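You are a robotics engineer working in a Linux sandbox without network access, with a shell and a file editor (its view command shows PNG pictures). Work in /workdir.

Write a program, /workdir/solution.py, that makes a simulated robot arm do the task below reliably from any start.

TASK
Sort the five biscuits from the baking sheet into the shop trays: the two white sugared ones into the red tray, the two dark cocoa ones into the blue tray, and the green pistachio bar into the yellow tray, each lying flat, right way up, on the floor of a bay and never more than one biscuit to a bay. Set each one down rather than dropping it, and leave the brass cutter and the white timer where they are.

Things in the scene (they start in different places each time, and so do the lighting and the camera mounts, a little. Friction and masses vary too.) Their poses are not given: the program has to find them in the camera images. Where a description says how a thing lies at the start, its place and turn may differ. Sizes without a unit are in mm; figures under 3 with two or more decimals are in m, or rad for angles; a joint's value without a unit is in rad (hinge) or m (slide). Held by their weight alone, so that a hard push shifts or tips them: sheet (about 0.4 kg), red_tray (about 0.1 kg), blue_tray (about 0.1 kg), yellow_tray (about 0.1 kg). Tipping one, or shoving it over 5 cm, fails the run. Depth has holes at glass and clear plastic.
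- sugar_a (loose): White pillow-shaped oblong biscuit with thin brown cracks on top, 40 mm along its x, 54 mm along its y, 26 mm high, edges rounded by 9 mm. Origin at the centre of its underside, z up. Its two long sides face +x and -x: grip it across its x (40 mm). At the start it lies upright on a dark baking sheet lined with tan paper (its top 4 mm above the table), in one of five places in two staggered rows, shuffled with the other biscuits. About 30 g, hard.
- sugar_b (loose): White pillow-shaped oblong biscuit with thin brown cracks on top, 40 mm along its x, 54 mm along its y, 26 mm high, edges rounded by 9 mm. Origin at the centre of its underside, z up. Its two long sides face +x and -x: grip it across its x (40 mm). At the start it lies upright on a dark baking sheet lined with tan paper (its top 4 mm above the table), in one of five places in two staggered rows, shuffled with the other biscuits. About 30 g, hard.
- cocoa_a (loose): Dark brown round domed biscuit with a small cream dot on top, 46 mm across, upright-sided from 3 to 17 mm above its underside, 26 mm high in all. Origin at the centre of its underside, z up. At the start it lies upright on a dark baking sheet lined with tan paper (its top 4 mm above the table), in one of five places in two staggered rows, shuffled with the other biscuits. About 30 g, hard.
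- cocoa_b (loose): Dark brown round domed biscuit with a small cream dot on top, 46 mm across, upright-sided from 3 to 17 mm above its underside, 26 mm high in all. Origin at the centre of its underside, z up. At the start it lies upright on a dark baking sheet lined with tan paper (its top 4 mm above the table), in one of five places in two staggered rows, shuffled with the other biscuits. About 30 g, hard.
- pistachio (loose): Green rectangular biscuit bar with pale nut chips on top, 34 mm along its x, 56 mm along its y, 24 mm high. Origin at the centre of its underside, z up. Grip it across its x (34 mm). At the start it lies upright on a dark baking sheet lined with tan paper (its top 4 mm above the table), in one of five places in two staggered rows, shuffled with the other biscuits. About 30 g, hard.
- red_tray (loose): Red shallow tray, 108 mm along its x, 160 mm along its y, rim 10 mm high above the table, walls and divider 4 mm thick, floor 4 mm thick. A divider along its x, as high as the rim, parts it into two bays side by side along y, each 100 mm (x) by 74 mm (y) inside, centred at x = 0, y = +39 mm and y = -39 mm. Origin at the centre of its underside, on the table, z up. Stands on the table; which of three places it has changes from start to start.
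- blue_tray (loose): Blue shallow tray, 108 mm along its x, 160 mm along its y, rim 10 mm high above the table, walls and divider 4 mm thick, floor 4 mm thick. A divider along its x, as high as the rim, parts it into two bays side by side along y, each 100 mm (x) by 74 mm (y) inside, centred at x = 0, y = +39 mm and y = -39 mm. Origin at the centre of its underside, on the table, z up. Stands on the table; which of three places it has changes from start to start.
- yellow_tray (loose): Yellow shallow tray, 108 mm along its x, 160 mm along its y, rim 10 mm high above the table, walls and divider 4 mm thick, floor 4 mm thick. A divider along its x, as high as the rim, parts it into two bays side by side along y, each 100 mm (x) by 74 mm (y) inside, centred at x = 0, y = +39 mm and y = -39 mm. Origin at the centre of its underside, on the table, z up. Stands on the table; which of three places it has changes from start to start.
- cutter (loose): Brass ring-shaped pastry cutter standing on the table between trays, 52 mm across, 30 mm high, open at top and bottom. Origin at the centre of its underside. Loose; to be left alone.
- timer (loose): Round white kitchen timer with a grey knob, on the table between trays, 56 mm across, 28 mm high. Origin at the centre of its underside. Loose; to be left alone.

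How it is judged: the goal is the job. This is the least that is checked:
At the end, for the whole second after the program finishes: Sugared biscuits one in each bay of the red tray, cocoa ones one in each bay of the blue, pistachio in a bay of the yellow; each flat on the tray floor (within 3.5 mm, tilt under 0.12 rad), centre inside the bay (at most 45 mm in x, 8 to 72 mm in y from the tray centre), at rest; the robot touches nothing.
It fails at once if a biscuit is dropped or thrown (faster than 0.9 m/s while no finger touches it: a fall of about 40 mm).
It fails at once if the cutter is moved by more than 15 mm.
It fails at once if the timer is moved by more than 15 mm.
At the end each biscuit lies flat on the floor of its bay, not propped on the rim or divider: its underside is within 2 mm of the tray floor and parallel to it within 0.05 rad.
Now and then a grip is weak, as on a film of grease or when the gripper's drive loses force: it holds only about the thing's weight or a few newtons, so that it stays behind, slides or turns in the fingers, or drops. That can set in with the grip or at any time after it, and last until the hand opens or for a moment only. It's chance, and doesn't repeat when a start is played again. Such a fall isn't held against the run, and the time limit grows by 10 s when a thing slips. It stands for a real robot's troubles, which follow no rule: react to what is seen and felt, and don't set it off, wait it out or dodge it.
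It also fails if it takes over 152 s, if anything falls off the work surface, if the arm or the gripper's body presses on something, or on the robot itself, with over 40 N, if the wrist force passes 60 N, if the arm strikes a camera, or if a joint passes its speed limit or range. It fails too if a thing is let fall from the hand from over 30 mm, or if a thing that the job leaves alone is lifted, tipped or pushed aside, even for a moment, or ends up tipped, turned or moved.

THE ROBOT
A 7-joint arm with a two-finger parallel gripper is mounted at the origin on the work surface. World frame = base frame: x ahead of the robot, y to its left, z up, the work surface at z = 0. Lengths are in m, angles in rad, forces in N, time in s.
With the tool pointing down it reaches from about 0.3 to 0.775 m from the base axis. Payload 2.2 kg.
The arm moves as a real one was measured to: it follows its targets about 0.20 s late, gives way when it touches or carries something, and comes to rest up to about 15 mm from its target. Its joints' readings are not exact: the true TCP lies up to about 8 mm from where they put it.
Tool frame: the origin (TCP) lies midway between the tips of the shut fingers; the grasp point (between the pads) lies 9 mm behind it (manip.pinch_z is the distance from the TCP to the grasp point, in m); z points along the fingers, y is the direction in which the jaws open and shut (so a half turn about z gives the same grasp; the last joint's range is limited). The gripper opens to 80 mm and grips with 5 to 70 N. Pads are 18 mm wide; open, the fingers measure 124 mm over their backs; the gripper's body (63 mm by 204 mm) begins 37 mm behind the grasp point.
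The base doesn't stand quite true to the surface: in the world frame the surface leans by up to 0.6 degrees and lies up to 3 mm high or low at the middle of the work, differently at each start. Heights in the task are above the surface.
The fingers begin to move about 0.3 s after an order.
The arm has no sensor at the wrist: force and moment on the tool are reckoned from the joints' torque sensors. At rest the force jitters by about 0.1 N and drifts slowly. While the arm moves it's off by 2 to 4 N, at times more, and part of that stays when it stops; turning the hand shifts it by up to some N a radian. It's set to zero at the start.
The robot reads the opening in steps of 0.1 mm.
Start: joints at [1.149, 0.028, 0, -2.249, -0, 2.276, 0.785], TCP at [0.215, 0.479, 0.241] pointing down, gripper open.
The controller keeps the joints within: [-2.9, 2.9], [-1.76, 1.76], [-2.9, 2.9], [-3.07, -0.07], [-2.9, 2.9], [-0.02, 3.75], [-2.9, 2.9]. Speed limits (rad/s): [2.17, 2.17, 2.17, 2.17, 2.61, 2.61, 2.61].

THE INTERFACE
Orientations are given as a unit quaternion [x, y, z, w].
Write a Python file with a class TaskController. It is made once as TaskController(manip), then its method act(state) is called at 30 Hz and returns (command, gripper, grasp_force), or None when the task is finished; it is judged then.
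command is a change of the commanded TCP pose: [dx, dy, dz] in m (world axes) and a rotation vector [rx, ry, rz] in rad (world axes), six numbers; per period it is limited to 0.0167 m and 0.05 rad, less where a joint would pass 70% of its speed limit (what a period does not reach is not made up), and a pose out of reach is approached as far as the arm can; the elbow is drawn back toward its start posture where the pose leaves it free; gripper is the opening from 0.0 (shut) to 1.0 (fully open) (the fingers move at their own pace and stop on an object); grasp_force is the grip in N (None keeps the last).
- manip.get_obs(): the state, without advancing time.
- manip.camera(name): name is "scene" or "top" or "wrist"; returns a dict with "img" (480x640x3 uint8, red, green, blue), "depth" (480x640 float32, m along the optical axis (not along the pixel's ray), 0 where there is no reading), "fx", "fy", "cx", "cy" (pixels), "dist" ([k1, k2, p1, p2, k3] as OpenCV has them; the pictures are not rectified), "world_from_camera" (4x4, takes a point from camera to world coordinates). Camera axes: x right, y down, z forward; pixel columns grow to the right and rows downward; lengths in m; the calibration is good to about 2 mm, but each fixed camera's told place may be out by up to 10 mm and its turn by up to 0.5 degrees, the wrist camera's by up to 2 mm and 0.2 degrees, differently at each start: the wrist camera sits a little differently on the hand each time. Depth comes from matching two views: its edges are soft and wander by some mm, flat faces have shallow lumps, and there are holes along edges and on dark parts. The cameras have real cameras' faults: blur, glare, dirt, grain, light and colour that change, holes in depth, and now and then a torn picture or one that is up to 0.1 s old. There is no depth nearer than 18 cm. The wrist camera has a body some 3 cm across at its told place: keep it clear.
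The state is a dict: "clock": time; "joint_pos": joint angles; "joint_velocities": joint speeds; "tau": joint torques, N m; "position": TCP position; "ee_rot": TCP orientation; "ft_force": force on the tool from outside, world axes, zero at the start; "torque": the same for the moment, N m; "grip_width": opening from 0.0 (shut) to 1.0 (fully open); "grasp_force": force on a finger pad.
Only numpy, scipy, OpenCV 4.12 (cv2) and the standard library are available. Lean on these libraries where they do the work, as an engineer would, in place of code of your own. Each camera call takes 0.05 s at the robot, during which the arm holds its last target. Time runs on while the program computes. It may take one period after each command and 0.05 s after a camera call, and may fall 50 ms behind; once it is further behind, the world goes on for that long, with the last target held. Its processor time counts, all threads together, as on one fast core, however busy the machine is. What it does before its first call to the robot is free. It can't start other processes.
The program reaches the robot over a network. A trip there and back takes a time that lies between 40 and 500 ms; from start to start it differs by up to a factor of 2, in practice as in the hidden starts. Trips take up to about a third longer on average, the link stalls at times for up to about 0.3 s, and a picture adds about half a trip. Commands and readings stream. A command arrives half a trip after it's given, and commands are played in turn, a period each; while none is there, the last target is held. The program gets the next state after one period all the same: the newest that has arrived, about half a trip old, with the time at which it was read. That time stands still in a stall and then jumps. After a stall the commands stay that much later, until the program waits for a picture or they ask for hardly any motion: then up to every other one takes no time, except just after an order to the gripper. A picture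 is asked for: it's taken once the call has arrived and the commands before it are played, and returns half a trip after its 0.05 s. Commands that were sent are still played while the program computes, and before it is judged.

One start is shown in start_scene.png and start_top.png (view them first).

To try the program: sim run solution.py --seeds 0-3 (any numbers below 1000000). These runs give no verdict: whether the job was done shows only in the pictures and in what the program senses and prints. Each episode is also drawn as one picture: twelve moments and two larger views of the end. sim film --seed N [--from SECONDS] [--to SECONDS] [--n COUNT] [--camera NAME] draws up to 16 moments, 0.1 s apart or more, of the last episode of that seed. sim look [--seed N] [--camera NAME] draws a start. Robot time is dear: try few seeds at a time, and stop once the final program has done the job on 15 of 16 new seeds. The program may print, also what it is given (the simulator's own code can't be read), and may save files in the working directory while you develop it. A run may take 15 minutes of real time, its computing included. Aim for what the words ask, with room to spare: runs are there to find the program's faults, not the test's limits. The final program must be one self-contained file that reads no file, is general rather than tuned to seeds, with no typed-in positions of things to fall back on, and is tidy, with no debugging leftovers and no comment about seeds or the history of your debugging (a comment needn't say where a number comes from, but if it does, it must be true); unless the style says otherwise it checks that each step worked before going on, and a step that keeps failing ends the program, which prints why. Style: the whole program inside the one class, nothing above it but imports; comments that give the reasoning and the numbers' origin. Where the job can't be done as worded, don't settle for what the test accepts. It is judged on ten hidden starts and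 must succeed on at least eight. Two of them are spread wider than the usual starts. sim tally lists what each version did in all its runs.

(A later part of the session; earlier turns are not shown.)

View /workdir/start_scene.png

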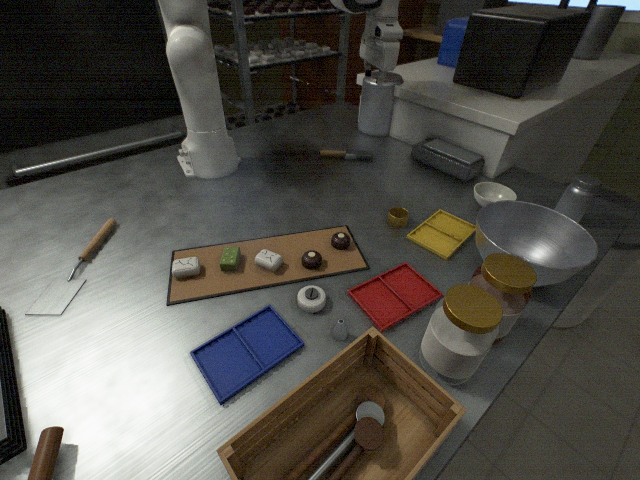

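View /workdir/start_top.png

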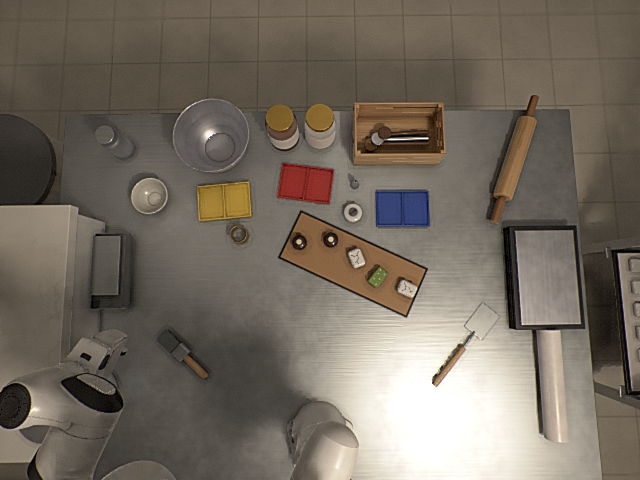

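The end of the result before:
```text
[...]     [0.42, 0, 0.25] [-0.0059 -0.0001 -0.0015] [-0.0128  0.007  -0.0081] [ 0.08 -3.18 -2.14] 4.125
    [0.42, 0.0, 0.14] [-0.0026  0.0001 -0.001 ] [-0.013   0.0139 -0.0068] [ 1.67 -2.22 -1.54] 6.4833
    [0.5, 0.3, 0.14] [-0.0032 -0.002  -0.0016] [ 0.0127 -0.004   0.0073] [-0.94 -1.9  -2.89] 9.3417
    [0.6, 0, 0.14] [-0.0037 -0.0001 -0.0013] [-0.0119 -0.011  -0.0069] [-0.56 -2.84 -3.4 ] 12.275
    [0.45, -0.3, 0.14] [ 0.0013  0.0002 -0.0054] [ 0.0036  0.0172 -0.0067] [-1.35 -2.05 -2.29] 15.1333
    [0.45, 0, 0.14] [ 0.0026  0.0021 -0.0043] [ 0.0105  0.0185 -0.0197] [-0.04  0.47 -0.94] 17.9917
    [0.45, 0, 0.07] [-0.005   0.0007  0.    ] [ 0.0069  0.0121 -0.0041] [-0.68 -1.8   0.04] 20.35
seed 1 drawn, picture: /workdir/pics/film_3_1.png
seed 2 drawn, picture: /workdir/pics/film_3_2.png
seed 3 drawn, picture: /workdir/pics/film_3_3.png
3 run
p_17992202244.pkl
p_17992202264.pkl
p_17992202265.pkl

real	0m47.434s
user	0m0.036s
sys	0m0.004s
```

```bash
cd /workdir; cat > v.py <<'E'
import pickle,glob,cv2,numpy as np
from scipy.spatial.transform import Rotation as R
np.set_printoptions(precision=4,suppress=True,linewidth=150)
for k,f in enumerate(sorted(glob.glob('data/p_*'))):
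    log,pics=pickle.load(open(f,'rb'))
    for n,c,st in pics[:4]:
        print(n,[c[x] for x in ['fx','fy','cx','cy','dist']], list(c)); print(c['world_from_camera'])
    for n,c,st in pics:
        if n=='wrist':
            T=np.eye(4);T[:3,:3]=R.from_quat(st['ee_rot']).as_matrix();T[:3,3]=st['position']
            X=np.linalg.inv(T)@c['world_from_camera'];print(X[:3,3],R.from_matrix(X[:3,:3]).as_rotvec(),st['clock'])
    ims=[c['img'][...,::-1] for n,c,st in pics if n=='wrist'][1:]
    ds=[cv2.applyColorMap(np.clip((c['depth']-.15)/.25*255,0,255).astype('u1'),cv2.COLORMAP_TURBO) for n,c,st in pics if n=='wrist'][1:]
    cv2.imwrite(f'w{k}.png',np.vstack([np.hstack(ims[i:i+3]) for i in (0,3,6)]))
    cv2.imwrite(f'd{k}.png',np.vstack([np.hstack(ds[i:i+3]) for i in (0,3,6)]))
E
python3 v.py; python3 -c "import matplotlib"
```

View /workdir/w0.png

View /workdir/d0.png

View /workdir/pics/film_3_1.png

```text
top [391.46, 391.02, 321.97, 241.88, array([-0.0517,  0.0628,  0.0005,  0.001 , -0.0213])] ['img', 'depth', 'fx', 'fy', 'cx', 'cy', 'dist', 'world_from_camera']
[[ 0.0142 -0.9958  0.0907  0.407 ]
 [-0.9999 -0.0134  0.009  -0.0247]
 [-0.0077 -0.0908 -0.9958  1.1979]
 [ 0.      0.      0.      1.    ]]
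scene [329.51111111111106, 329.51111111111106, 319.5, 239.5, array([-0.0091,  0.0116,  0.    ,  0.    ,  0.    ])] ['img', 'depth', 'fx', 'fy', 'cx', 'cy', 'dist', 'world_from_camera']
[[ 0.6969  0.485  -0.5283  0.9122]
 [ 0.7172 -0.4659  0.5182 -0.3781]
 [ 0.0052 -0.74   -0.6725  0.5243]
 [ 0.      0.      0.      1.    ]]
wrist [388.8, 388.44, 320.45, 241.48, array([-0.0533,  0.0614, -0.0001,  0.0003, -0.0201])] ['img', 'depth', 'fx', 'fy', 'cx', 'cy', 'dist', 'world_from_camera']
[[ 0.9122 -0.3887 -0.1292  0.2476]
 [-0.4096 -0.8658 -0.2875  0.5381]
 [-0.0001  0.3152 -0.949   0.3324]
 [ 0.      0.      0.      1.    ]]
wrist [388.8, 388.44, 320.45, 241.48, array([-0.0533,  0.0614, -0.0001,  0.0003, -0.0201])] ['img', 'depth', 'fx', 'fy', 'cx', 'cy', 'dist', 'world_from_camera']
[[-0.0083 -0.9471 -0.3209  0.482 ]
 [-0.9999  0.012  -0.0095 -0.005 ]
 [ 0.0128  0.3208 -0.9471  0.3399]
 [ 0.      0.      0.      1.    ]]
[ 0.0674  0.0056 -0.0918] [-0.2506 -0.2508  1.5565] 0.425
[ 0.0674  0.0056 -0.0918] [-0.2504 -0.2508  1.5564] 4.2833
[ 0.0674  0.0056 -0.0918] [-0.2506 -0.2508  1.5565] 6.6417
[ 0.0673  0.0056 -0.0918] [-0.2504 -0.2517  1.5564] 9.575
[ 0.0674  0.0056 -0.0918] [-0.2511 -0.2504  1.5564] 12.4333
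[ 0.0673  0.0056 -0.0918] [-0.2516 -0.2506  1.5564] 15.2917
[ 0.0674  0.0056 -0.0918] [-0.2504 -0.2508  1.5565] 18.15
[ 0.0674  0.0056 -0.0918] [-0.2503 -0.2508  1.5565] 20.5083
[ 0.0674  0.0056 -0.0918] [-0.2504 -0.2508  1.5565] 22.325
[ 0.0674  0.0056 -0.0918] [-0.2505 -0.2508  1.5565] 23.9833
top [391.46, 391.02, 321.97, 241.88, array([-0.0517,  0.0628,  0.0005,  0.001 , -0.0213])] ['img', 'depth', 'fx', 'fy', 'cx', 'cy', 'dist', 'world_from_camera']
[[ 0.0018 -0.9924  0.1229  0.3879]
 [-0.9993  0.003   0.0386 -0.0248]
 [-0.0387 -0.1228 -0.9917  1.1695]
 [ 0.      0.      0.      1.    ]]
scene [329.51111111111106, 329.51111111111106, 319.5, 239.5, array([-0.0091,  0.0116,  0.    ,  0.    ,  0.    ])] ['img', 'depth', 'fx', 'fy', 'cx', 'cy', 'dist', 'world_from_camera']
[[ 0.721   0.4697 -0.5094  0.898 ]
 [ 0.6926 -0.4668  0.5499 -0.3817]
 [ 0.0205 -0.7493 -0.6619  0.5215]
 [ 0.      0.      0.      1.    ]]
wrist [388.8, 388.44, 320.45, 241.48, array([-0.0533,  0.0614, -0.0001,  0.0003, -0.0201])] ['img', 'depth', 'fx', 'fy', 'cx', 'cy', 'dist', 'world_from_camera']
[[ 0.9122 -0.3887 -0.1292  0.2476]
 [-0.4096 -0.8658 -0.2875  0.5381]
 [-0.0001  0.3152 -0.949   0.3324]
 [ 0.      0.      0.      1.    ]]
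wrist [388.8, 388.44, 320.45, 241.48, array([-0.0533,  0.0614, -0.0001,  0.0003, -0.0201])] ['img', 'depth', 'fx', 'fy', 'cx', 'cy', 'dist', 'world_from_camera']
[[-0.0083 -0.9471 -0.3209  0.482 ]
 [-0.9999  0.012  -0.0095 -0.005 ]
 [ 0.0128  0.3208 -0.9471  0.3399]
 [ 0.      0.      0.      1.    ]]
[ 0.0674  0.0056 -0.0918] [-0.2506 -0.2508  1.5565] 0.5917
[ 0.0674  0.0056 -0.0918] [-0.2503 -0.2508  1.5564] 4.5083
[ 0.0674  0.0056 -0.0918] [-0.2507 -0.2508  1.5564] 6.925
[ 0.0673  0.0056 -0.0918] [-0.2504 -0.2518  1.5564] 9.8417
[ 0.0674  0.0055 -0.0918] [-0.2512 -0.2502  1.5564] 12.7583
[ 0.0673  0.0056 -0.0918] [-0.2519 -0.2506  1.5564] 15.675
[ 0.0674  0.0056 -0.0918] [-0.2503 -0.2508  1.5565] 18.5917
[ 0.0674  0.0056 -0.0918] [-0.2502 -0.2508  1.5566] 21.175
[ 0.0674  0.0056 -0.0918] [-0.2504 -0.2508  1.5565] 23.1
[ 0.0674  0.0056 -0.0918] [-0.2505 -0.2508  1.5565] 24.8333
top [391.46, 391.02, 321.97, 241.88, array([-0.0517,  0.0628,  0.0005,  0.001 , -0.0213])] ['img', 'depth', 'fx', 'fy', 'cx', 'cy', 'dist', 'world_from_camera']
[[ 0.0146 -0.9929  0.1177  0.3983]
 [-0.9996 -0.0173 -0.0218  0.0145]
 [ 0.0237 -0.1173 -0.9928  1.1658]
 [ 0.      0.      0.      1.    ]]
scene [329.51111111111106, 329.51111111111106, 319.5, 239.5, array([-0.0091,  0.0116,  0.    ,  0.    ,  0.    ])] ['img', 'depth', 'fx', 'fy', 'cx', 'cy', 'dist', 'world_from_camera']
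[[ 0.7219  0.4723 -0.5057  0.918 ]
 [ 0.6918 -0.5119  0.5093 -0.3853]
 [-0.0183 -0.7175 -0.6963  0.527 ]
 [ 0.      0.      0.      1.    ]]
wrist [388.8, 388.44, 320.45, 241.48, array([-0.0533,  0.0614, -0.0001,  0.0003, -0.0201])] ['img', 'depth', 'fx', 'fy', 'cx', 'cy', 'dist', 'world_from_camera']
[[ 0.9122 -0.3887 -0.1292  0.2476]
 [-0.4096 -0.8658 -0.2875  0.5381]
 [-0.0001  0.3152 -0.949   0.3324]
 [ 0.      0.      0.      1.    ]]
wrist [388.8, 388.44, 320.45, 241.48, array([-0.0533,  0.0614, -0.0001,  0.0003, -0.0201])] ['img', 'depth', 'fx', 'fy', 'cx', 'cy', 'dist', 'world_from_camera']
[[-0.0083 -0.9471 -0.321   0.482 ]
 [-0.9999  0.012  -0.0095 -0.005 ]
 [ 0.0128  0.3208 -0.947   0.3399]
 [ 0.      0.      0.      1.    ]]
[ 0.0674  0.0056 -0.0918] [-0.2506 -0.2508  1.5565] 0.4833
[ 0.0674  0.0056 -0.0918] [-0.2504 -0.2508  1.5564] 4.3667
[ 0.0674  0.0056 -0.0918] [-0.2507 -0.2508  1.5565] 6.75
[ 0.0673  0.0056 -0.0918] [-0.2504 -0.2517  1.5564] 9.6333
[ 0.0674  0.0056 -0.0918] [-0.2511 -0.2503  1.5564] 12.5167
[ 0.0673  0.0056 -0.0918] [-0.2517 -0.2506  1.5564] 15.4
[ 0.0674  0.0056 -0.0918] [-0.2504 -0.2508  1.5565] 18.2833
[ 0.0674  0.0056 -0.0918] [-0.2502 -0.2508  1.5566] 20.675
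[ 0.0674  0.0056 -0.0918] [-0.2504 -0.2508  1.5565] 22.5333
[ 0.0674  0.0056 -0.0918] [-0.2505 -0.2508  1.5565] 24.2167
Traceback (most recent call last):
  File "<string>", line 1, in <module>
    import matplotlib
ModuleNotFoundError: No module named 'matplotlib'
```

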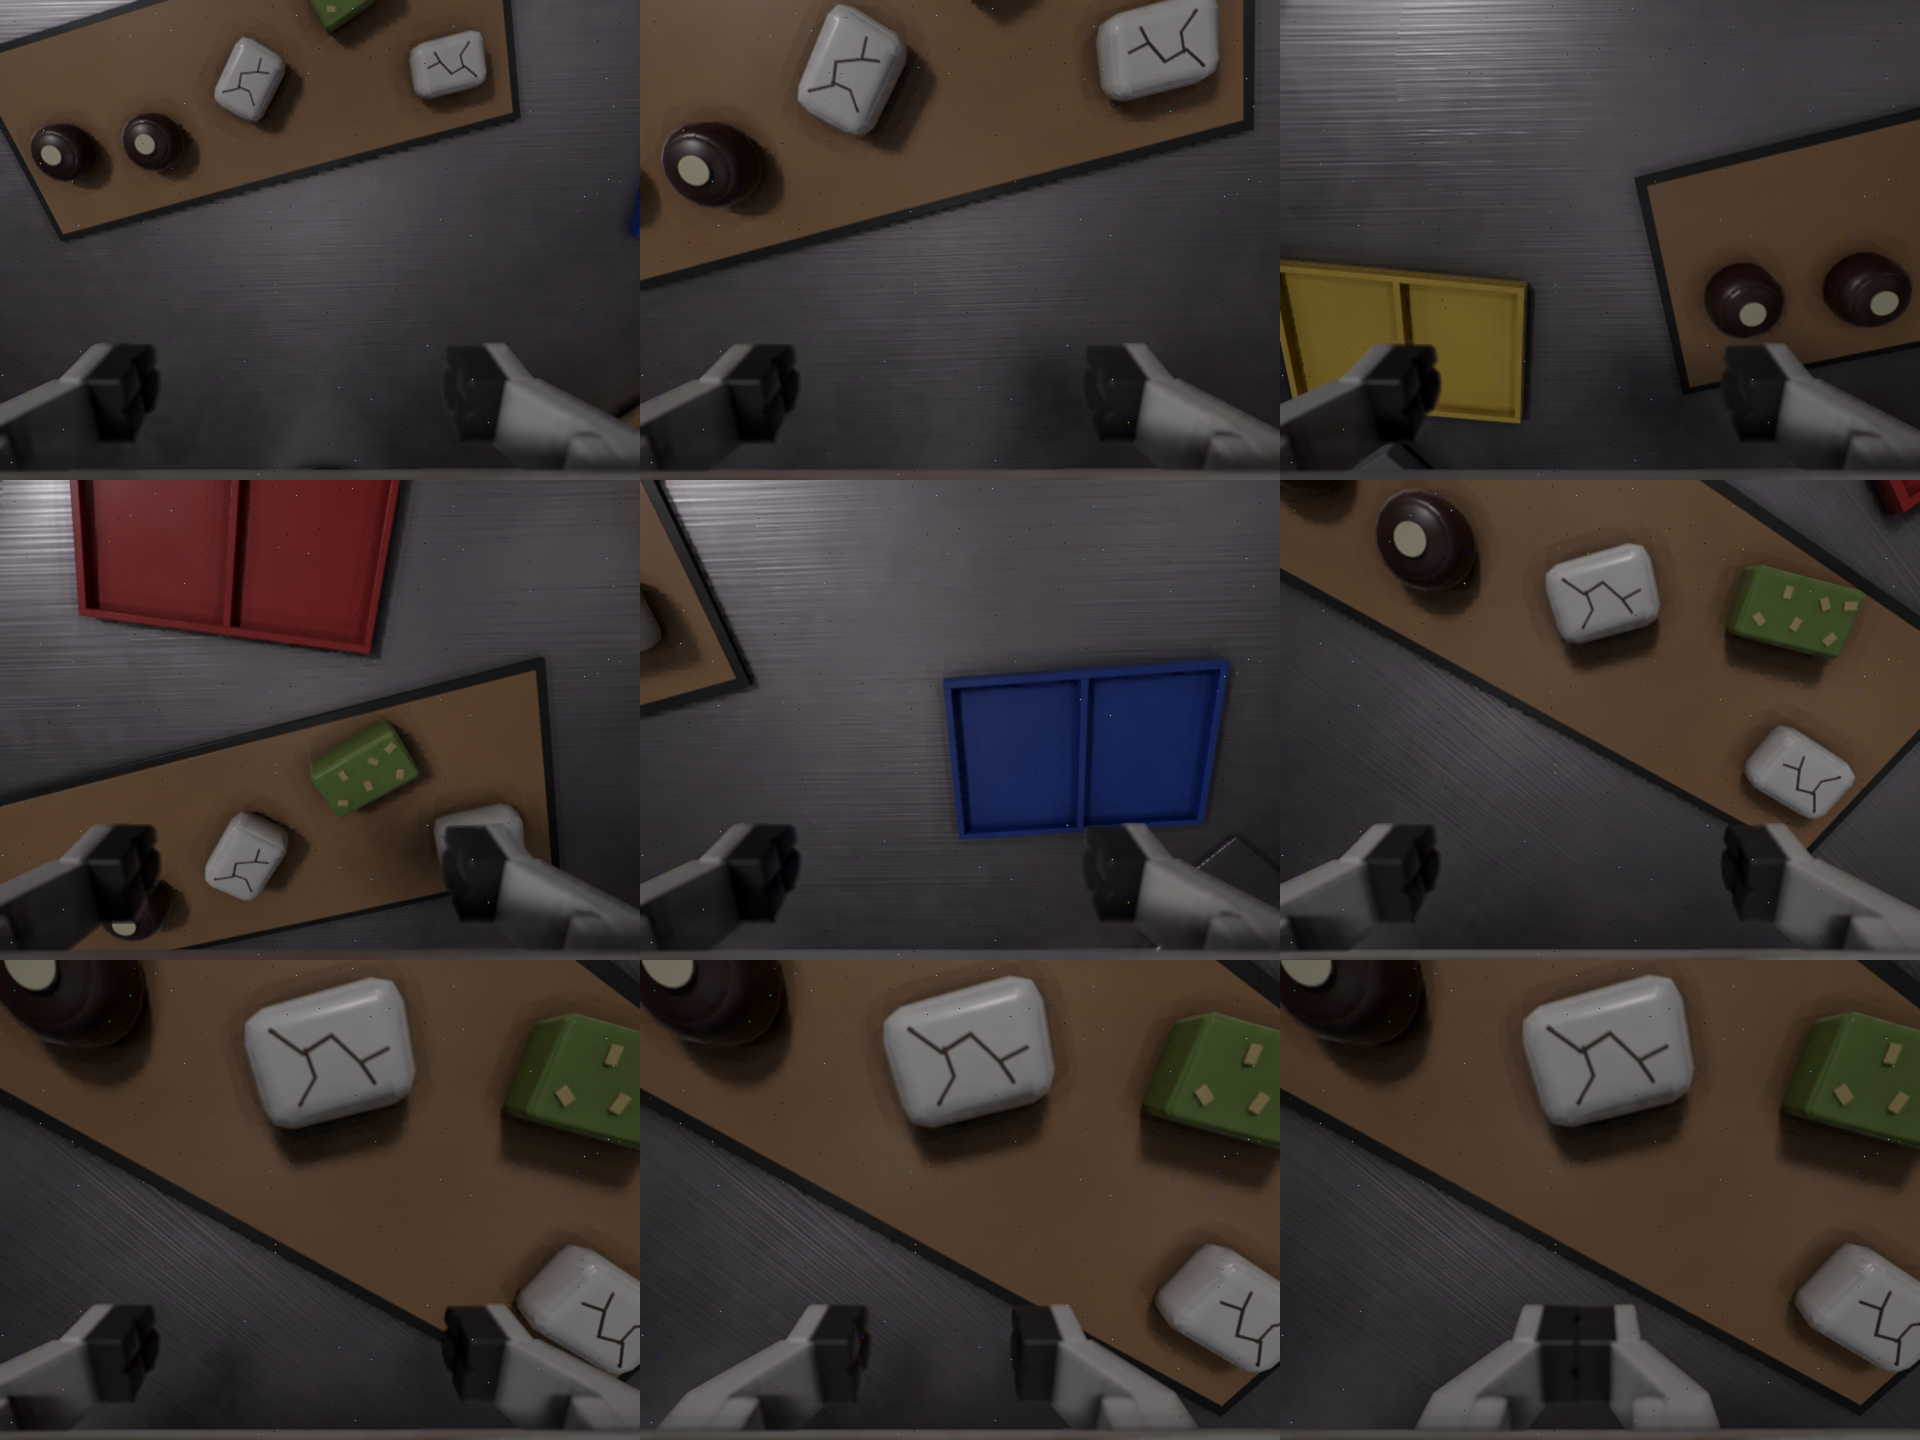

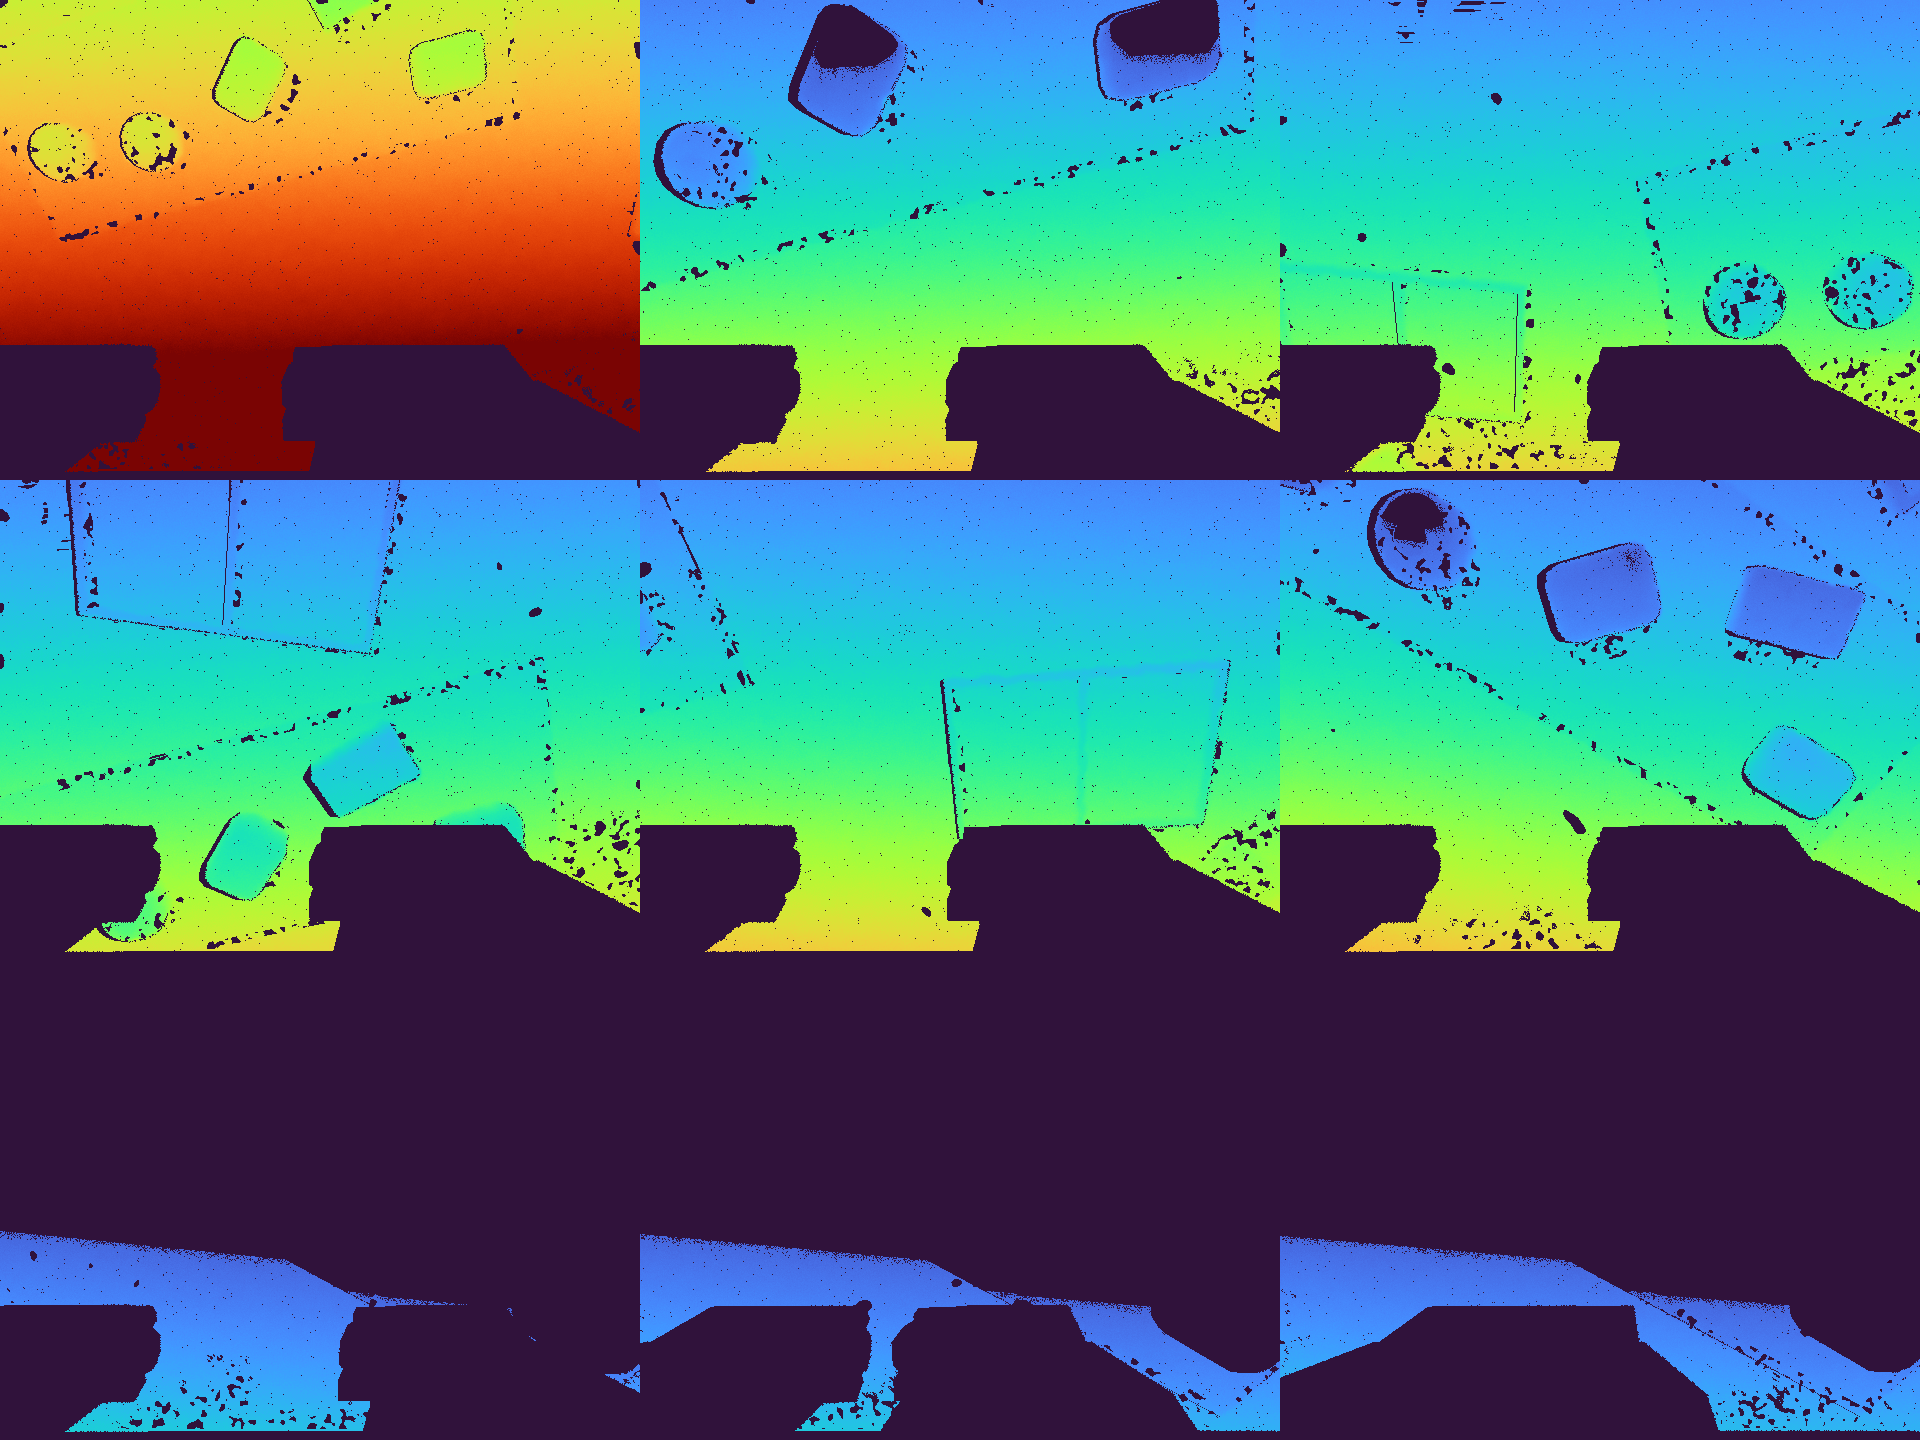

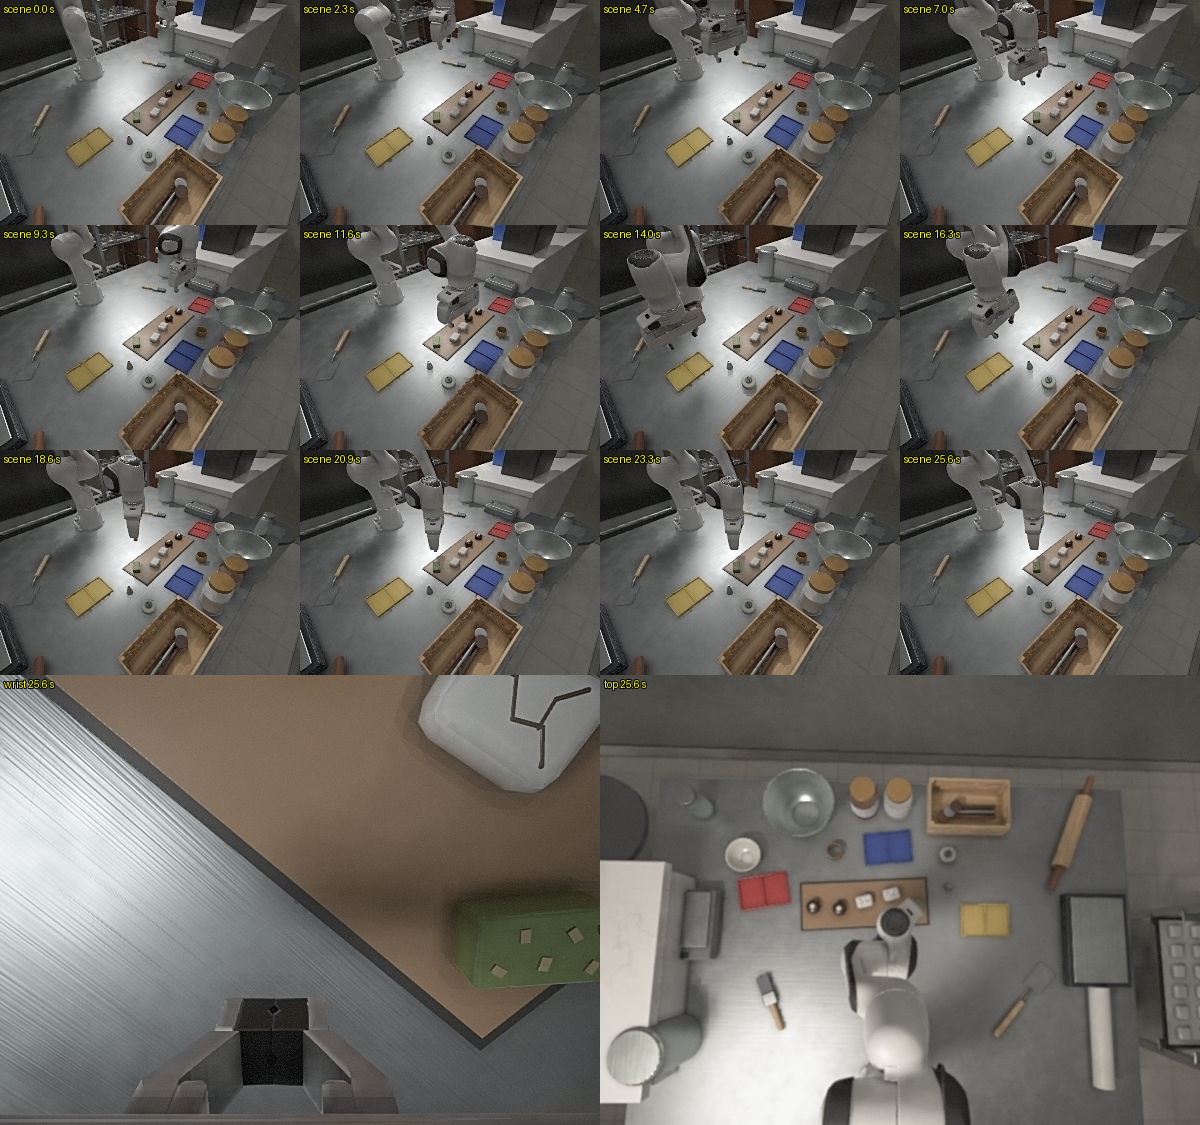

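```bash
cd /workdir; python3 -c "
import cv2,numpy as np
a=cv2.imread('w1.png')[:960];b=cv2.imread('w2.png')[:960]
cv2.imwrite('m.png',cv2.resize(np.vstack([a,b]),None,fx=.75,fy=.75,interpolation=cv2.INTER_AREA))"
cat > v2.py <<'E'
import pickle,glob,cv2,numpy as np
np.set_printoptions(precision=4,suppress=True,linewidth=170)
from scipy.spatial.transform import Rotation as R
def cloud(c):
    K=np.array([[c['fx'],0,c['cx']],[0,c['fy'],c['cy']],[0,0,1]])
    uv=np.stack(np.meshgrid(np.arange(640.),np.arange(480.)),-1).reshape(-1,1,2)
    n=cv2.undistortPoints(uv,K,np.array(c['dist'])).reshape(480,640,2)
    P=np.dstack([n,np.ones((480,640))])*c['depth'][...,None]
    T=c['world_from_camera'];return P@T[:3,:3].T+T[:3,3]
if __name__=='__main__':
  rows=[]
  for k,f in enumerate(sorted(glob.glob('data/p_*'))):
    log,pics=pickle.load(open(f,'rb'))
    row=[]
    for n,c,st in [pics[0],pics[1],pics[3]]:
        P=cloud(c); hi=.2 if n!='wrist' else .04
        im=cv2.applyColorMap(np.clip((P[...,2]+.01)/hi*255,0,255).astype('u1'),cv2.COLORMAP_TURBO);im[c['depth']==0]=0
        row.append(im)
    rows.append(np.hstack(row))
    for n,c,st in pics[:9]:
        P=cloud(c)[c['depth']>0]; P=P[(abs(P[:,2])<.02)&(P[:,0]>.2)&(P[:,0]<.8)&(abs(P[:,1])<.5)]
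        A=np.c_[P[:,:2]-[.5,0],np.ones(len(P))];m=np.ones(len(P),bool)
        for t in (.008,.004,.003,.002,.002):
            co=np.linalg.lstsq(A[m],P[m,2],rcond=None)[0];r=P[:,2]-A@co;m=abs(r)<t
        print(n,co,m.mean(),r[m].std())
  cv2.imwrite('h.png',np.vstack(rows))
  for st,p,q in log[290:380:3]: print(round(st['clock'],3),p,st['position']-p,(R.from_quat(st['ee_rot'])*R.from_quat(q).inv()).as_rotvec(),st['ft_force'].round(1))
  for st,p,q in log[-95::3]: print(round(st['clock'],3),st['grip_width'],st['grasp_force'])
E
python3 v2.py
```

View /workdir/m.png

View /workdir/h.png

```text
top [ 0.0071 -0.0005  0.0035] 0.4149447261241792 0.0011298656046688628
scene [ 0.0114  0.0006 -0.0068] 0.6006092343498648 0.0010404943886488667
wrist [0.0424 0.0239 0.0005] 0.654225062329049 0.0010608460630742275
wrist [0.0424 0.0018 0.0058] 0.7562888144172858 0.0010789655202413306
wrist [0.0472 0.0064 0.0061] 0.8206706078382141 0.001091198040442493
wrist [0.0158 0.0025 0.0031] 0.6727079388077596 0.0010261287927356487
wrist [0.0149 0.0048 0.0032] 0.5356280140953601 0.00110022351061778
wrist [ 0.0196 -0.012  -0.0025] 0.7624319426729245 0.0006868577135330073
wrist [0.0458 0.0046 0.0054] 0.7587586878150884 0.0010696424376919454
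top [0.0049 0.0099 0.0028] 0.4398360760301059 0.0011235018801725046
scene [ 0.0002  0.015  -0.0004] 0.5735861111723105 0.0010503477824292823
wrist [0.0177 0.0192 0.0015] 0.9255936806957216 0.0007582352994307739
wrist [0.0358 0.0003 0.0072] 0.7434318128102103 0.0010693858469743155
wrist [0.0403 0.0068 0.0075] 0.8229785397254361 0.0010819910219690484
wrist [0.0286 0.0136 0.0015] 0.6522624528223633 0.0009156920148088915
wrist [-0.0041 -0.0084  0.0054] 0.6996884417411559 0.001070537546374885
wrist [ 0.0121 -0.0125 -0.0025] 0.6771395939404842 0.0007009964415088535
wrist [0.0396 0.0041 0.0068] 0.7822394860408738 0.0010349902038565635
top [-0.0076  0.0073 -0.0112] 0.4302477808289163 0.0011271135039577248
scene [-0.005   0.0044 -0.0027] 0.6122526680126911 0.0010543129853903621
wrist [0.0048 0.0124 0.0011] 0.9649922986047763 0.0007535609808487074
wrist [ 0.0213 -0.0044  0.0069] 0.7454914222935858 0.0010984409319706693
wrist [0.0252 0.0017 0.007 ] 0.7832144001546216 0.0011295278464456958
wrist [0.0299 0.0013 0.0056] 0.7294390711771903 0.0010548550996598615
wrist [0.0013 0.0051 0.0048] 0.5598196590331317 0.00103164238082303
wrist [ 0.0023 -0.0156 -0.0005] 0.7505130620135825 0.0006690895031485741
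wrist [ 0.0267 -0.0046  0.0066] 0.7539402237331383 0.0011009366025776183
10.7 [0.5825 0.0526 0.14  ] [-0.0231  0.0815 -0.0055] [-0.0172 -0.0046 -0.0132] [-5.1  1.4 -0.8]
10.8 [0.5896 0.0312 0.14  ] [-0.0235  0.0722 -0.0052] [-0.0173 -0.0043 -0.0138] [-4.3  0.6  0.4]
10.9 [0.5951 0.0146 0.14  ] [-0.0228  0.0603 -0.0037] [-0.0167 -0.0072 -0.014 ] [-3.9  1.3  0.1]
11.0 [0.5987 0.0038 0.14  ] [-0.0202  0.0457 -0.0013] [-0.0159 -0.0111 -0.0141] [-4.5  1.2 -0.5]
11.1 [0.6  0.   0.14] [-0.0158  0.0282  0.0004] [-0.0156 -0.0129 -0.0138] [-5.2  1.7 -1.1]
11.2 [0.6  0.   0.14] [-0.0109  0.0118  0.001 ] [-0.0153 -0.0133 -0.0134] [-5.3  0.   0.2]
11.3 [0.6  0.   0.14] [-0.0073  0.0013  0.0006] [-0.0152 -0.0129 -0.0128] [-5.2 -1.  -0.8]
11.4 [0.6  0.   0.14] [-0.0052 -0.0032 -0.0002] [-0.0156 -0.0122 -0.0121] [-4.8 -0.2 -0. ]
11.5 [0.6  0.   0.14] [-0.0043 -0.0033 -0.001 ] [-0.0157 -0.0115 -0.011 ] [-4.7 -0.2  0.1]
11.6 [0.6  0.   0.14] [-0.0039 -0.0024 -0.0014] [-0.0153 -0.0111 -0.0096] [-4.7 -0.1 -0.1]
11.7 [0.6  0.   0.14] [-0.0038 -0.0017 -0.0014] [-0.0148 -0.011  -0.0086] [-4.9 -0.7 -0.3]
11.8 [0.6  0.   0.14] [-0.0037 -0.0012 -0.0013] [-0.0146 -0.0111 -0.0079] [-4.9 -0.8 -0.6]
11.9 [0.6  0.   0.14] [-0.0037 -0.0009 -0.0012] [-0.0144 -0.0111 -0.0074] [-4.8 -1.  -0.5]
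12.0 [0.6  0.   0.14] [-0.0037 -0.0006 -0.0012] [-0.0141 -0.0111 -0.0069] [-4.7 -1.3 -0.6]
12.1 [0.6  0.   0.14] [-0.0037 -0.0003 -0.0013] [-0.0136 -0.0111 -0.0066] [-4.7 -1.4 -0.5]
12.2 [0.6  0.   0.14] [-0.0037 -0.0002 -0.0013] [-0.013  -0.011  -0.0066] [-4.6 -1.4 -0.5]
12.3 [0.6  0.   0.14] [-0.0037 -0.0001 -0.0013] [-0.0123 -0.011  -0.0068] [-4.7 -1.3 -0.3]
12.583 [ 0.5981 -0.0038  0.14  ] [-0.0018  0.0038 -0.0013] [-0.0104 -0.011  -0.0073] [-4.8 -1.3 -0.1]
12.683 [ 0.5927 -0.0146  0.14  ] [ 0.0036  0.0145 -0.0013] [-0.0102 -0.011  -0.0074] [-4.8 -1.3  0. ]
12.783 [ 0.5844 -0.0312  0.14  ] [ 0.0119  0.0307 -0.0013] [-0.0101 -0.011  -0.0081] [-5.2 -0.8 -0.1]
12.883 [ 0.5737 -0.0526  0.14  ] [ 0.0226  0.0492 -0.0014] [-0.0101 -0.0107 -0.0098] [-4.6  0.7 -0.2]
12.983 [ 0.5611 -0.0778  0.14  ] [ 0.034   0.0659 -0.0023] [-0.0102 -0.0083 -0.0099] [-3.4  0.6  0.4]
13.083 [ 0.5472 -0.1056  0.14  ] [ 0.0433  0.0782 -0.0051] [-0.0105 -0.0001 -0.0098] [-3.9  2.3  0.2]
13.183 [ 0.5325 -0.135   0.14  ] [ 0.0493  0.0851 -0.0077] [-0.0115  0.011  -0.0103] [-5.4  1.4 -0.2]
13.283 [ 0.5175 -0.165   0.14  ] [ 0.053   0.0875 -0.0087] [-0.0131  0.0179 -0.0109] [-3.4  3.2  0.6]
13.383 [ 0.5028 -0.1944  0.14  ] [ 0.0542  0.0866 -0.0085] [-0.0147  0.0212 -0.0114] [-3.9  0.8  0.6]
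13.483 [ 0.4889 -0.2222  0.14  ] [ 0.0529  0.0833 -0.0078] [-0.0147  0.0229 -0.0121] [-4.   2.6  1.1]
13.583 [ 0.4763 -0.2474  0.14  ] [ 0.0493  0.0776 -0.007 ] [-0.0136  0.0238 -0.0128] [-4.9  0.9 -0.3]
13.683 [ 0.4656 -0.2688  0.14  ] [ 0.0437  0.0693 -0.0062] [-0.0121  0.0242 -0.0134] [-4.7  1.5 -0. ]
13.783 [ 0.4573 -0.2854  0.14  ] [ 0.0365  0.0583 -0.0056] [-0.0106  0.0243 -0.0137] [-4.4  1.2 -2. ]
20.317 1.000136645962733 0.0
20.417 1.000136645962733 0.0
20.883 1.000136645962733 0.0
20.983 1.000136645962733 0.0
21.083 1.000136645962733 0.0
21.183 1.000136645962733 0.0
21.283 0.9738633540372671 0.0
21.383 0.8652670807453416 0.0
21.483 0.7426583850931677 0.0
21.583 0.6200496894409938 0.0
21.683 0.5202111801242236 0.0
21.783 0.5026956521739131 0.0
21.883 0.500944099378882 0.0
21.983 0.499192546583851 0.0
22.083 0.499192546583851 0.0
22.183 0.499192546583851 0.0
22.283 0.499192546583851 0.0
22.567 0.499192546583851 0.0
22.667 0.499192546583851 0.0
22.767 0.499192546583851 0.0
22.867 0.499192546583851 0.0
22.967 0.47291925465838514 0.0
23.067 0.3660745341614907 0.0
23.167 0.24346583850931677 0.0
23.267 0.11910559006211181 0.0
23.367 0.019267080745341614 0.0
23.467 0.005254658385093168 0.0
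23.567 0.005254658385093168 0.0
23.667 0.005254658385093168 0.0
23.767 0.005254658385093168 0.0
23.867 0.005254658385093168 0.0
23.967 0.005254658385093168 0.0
```

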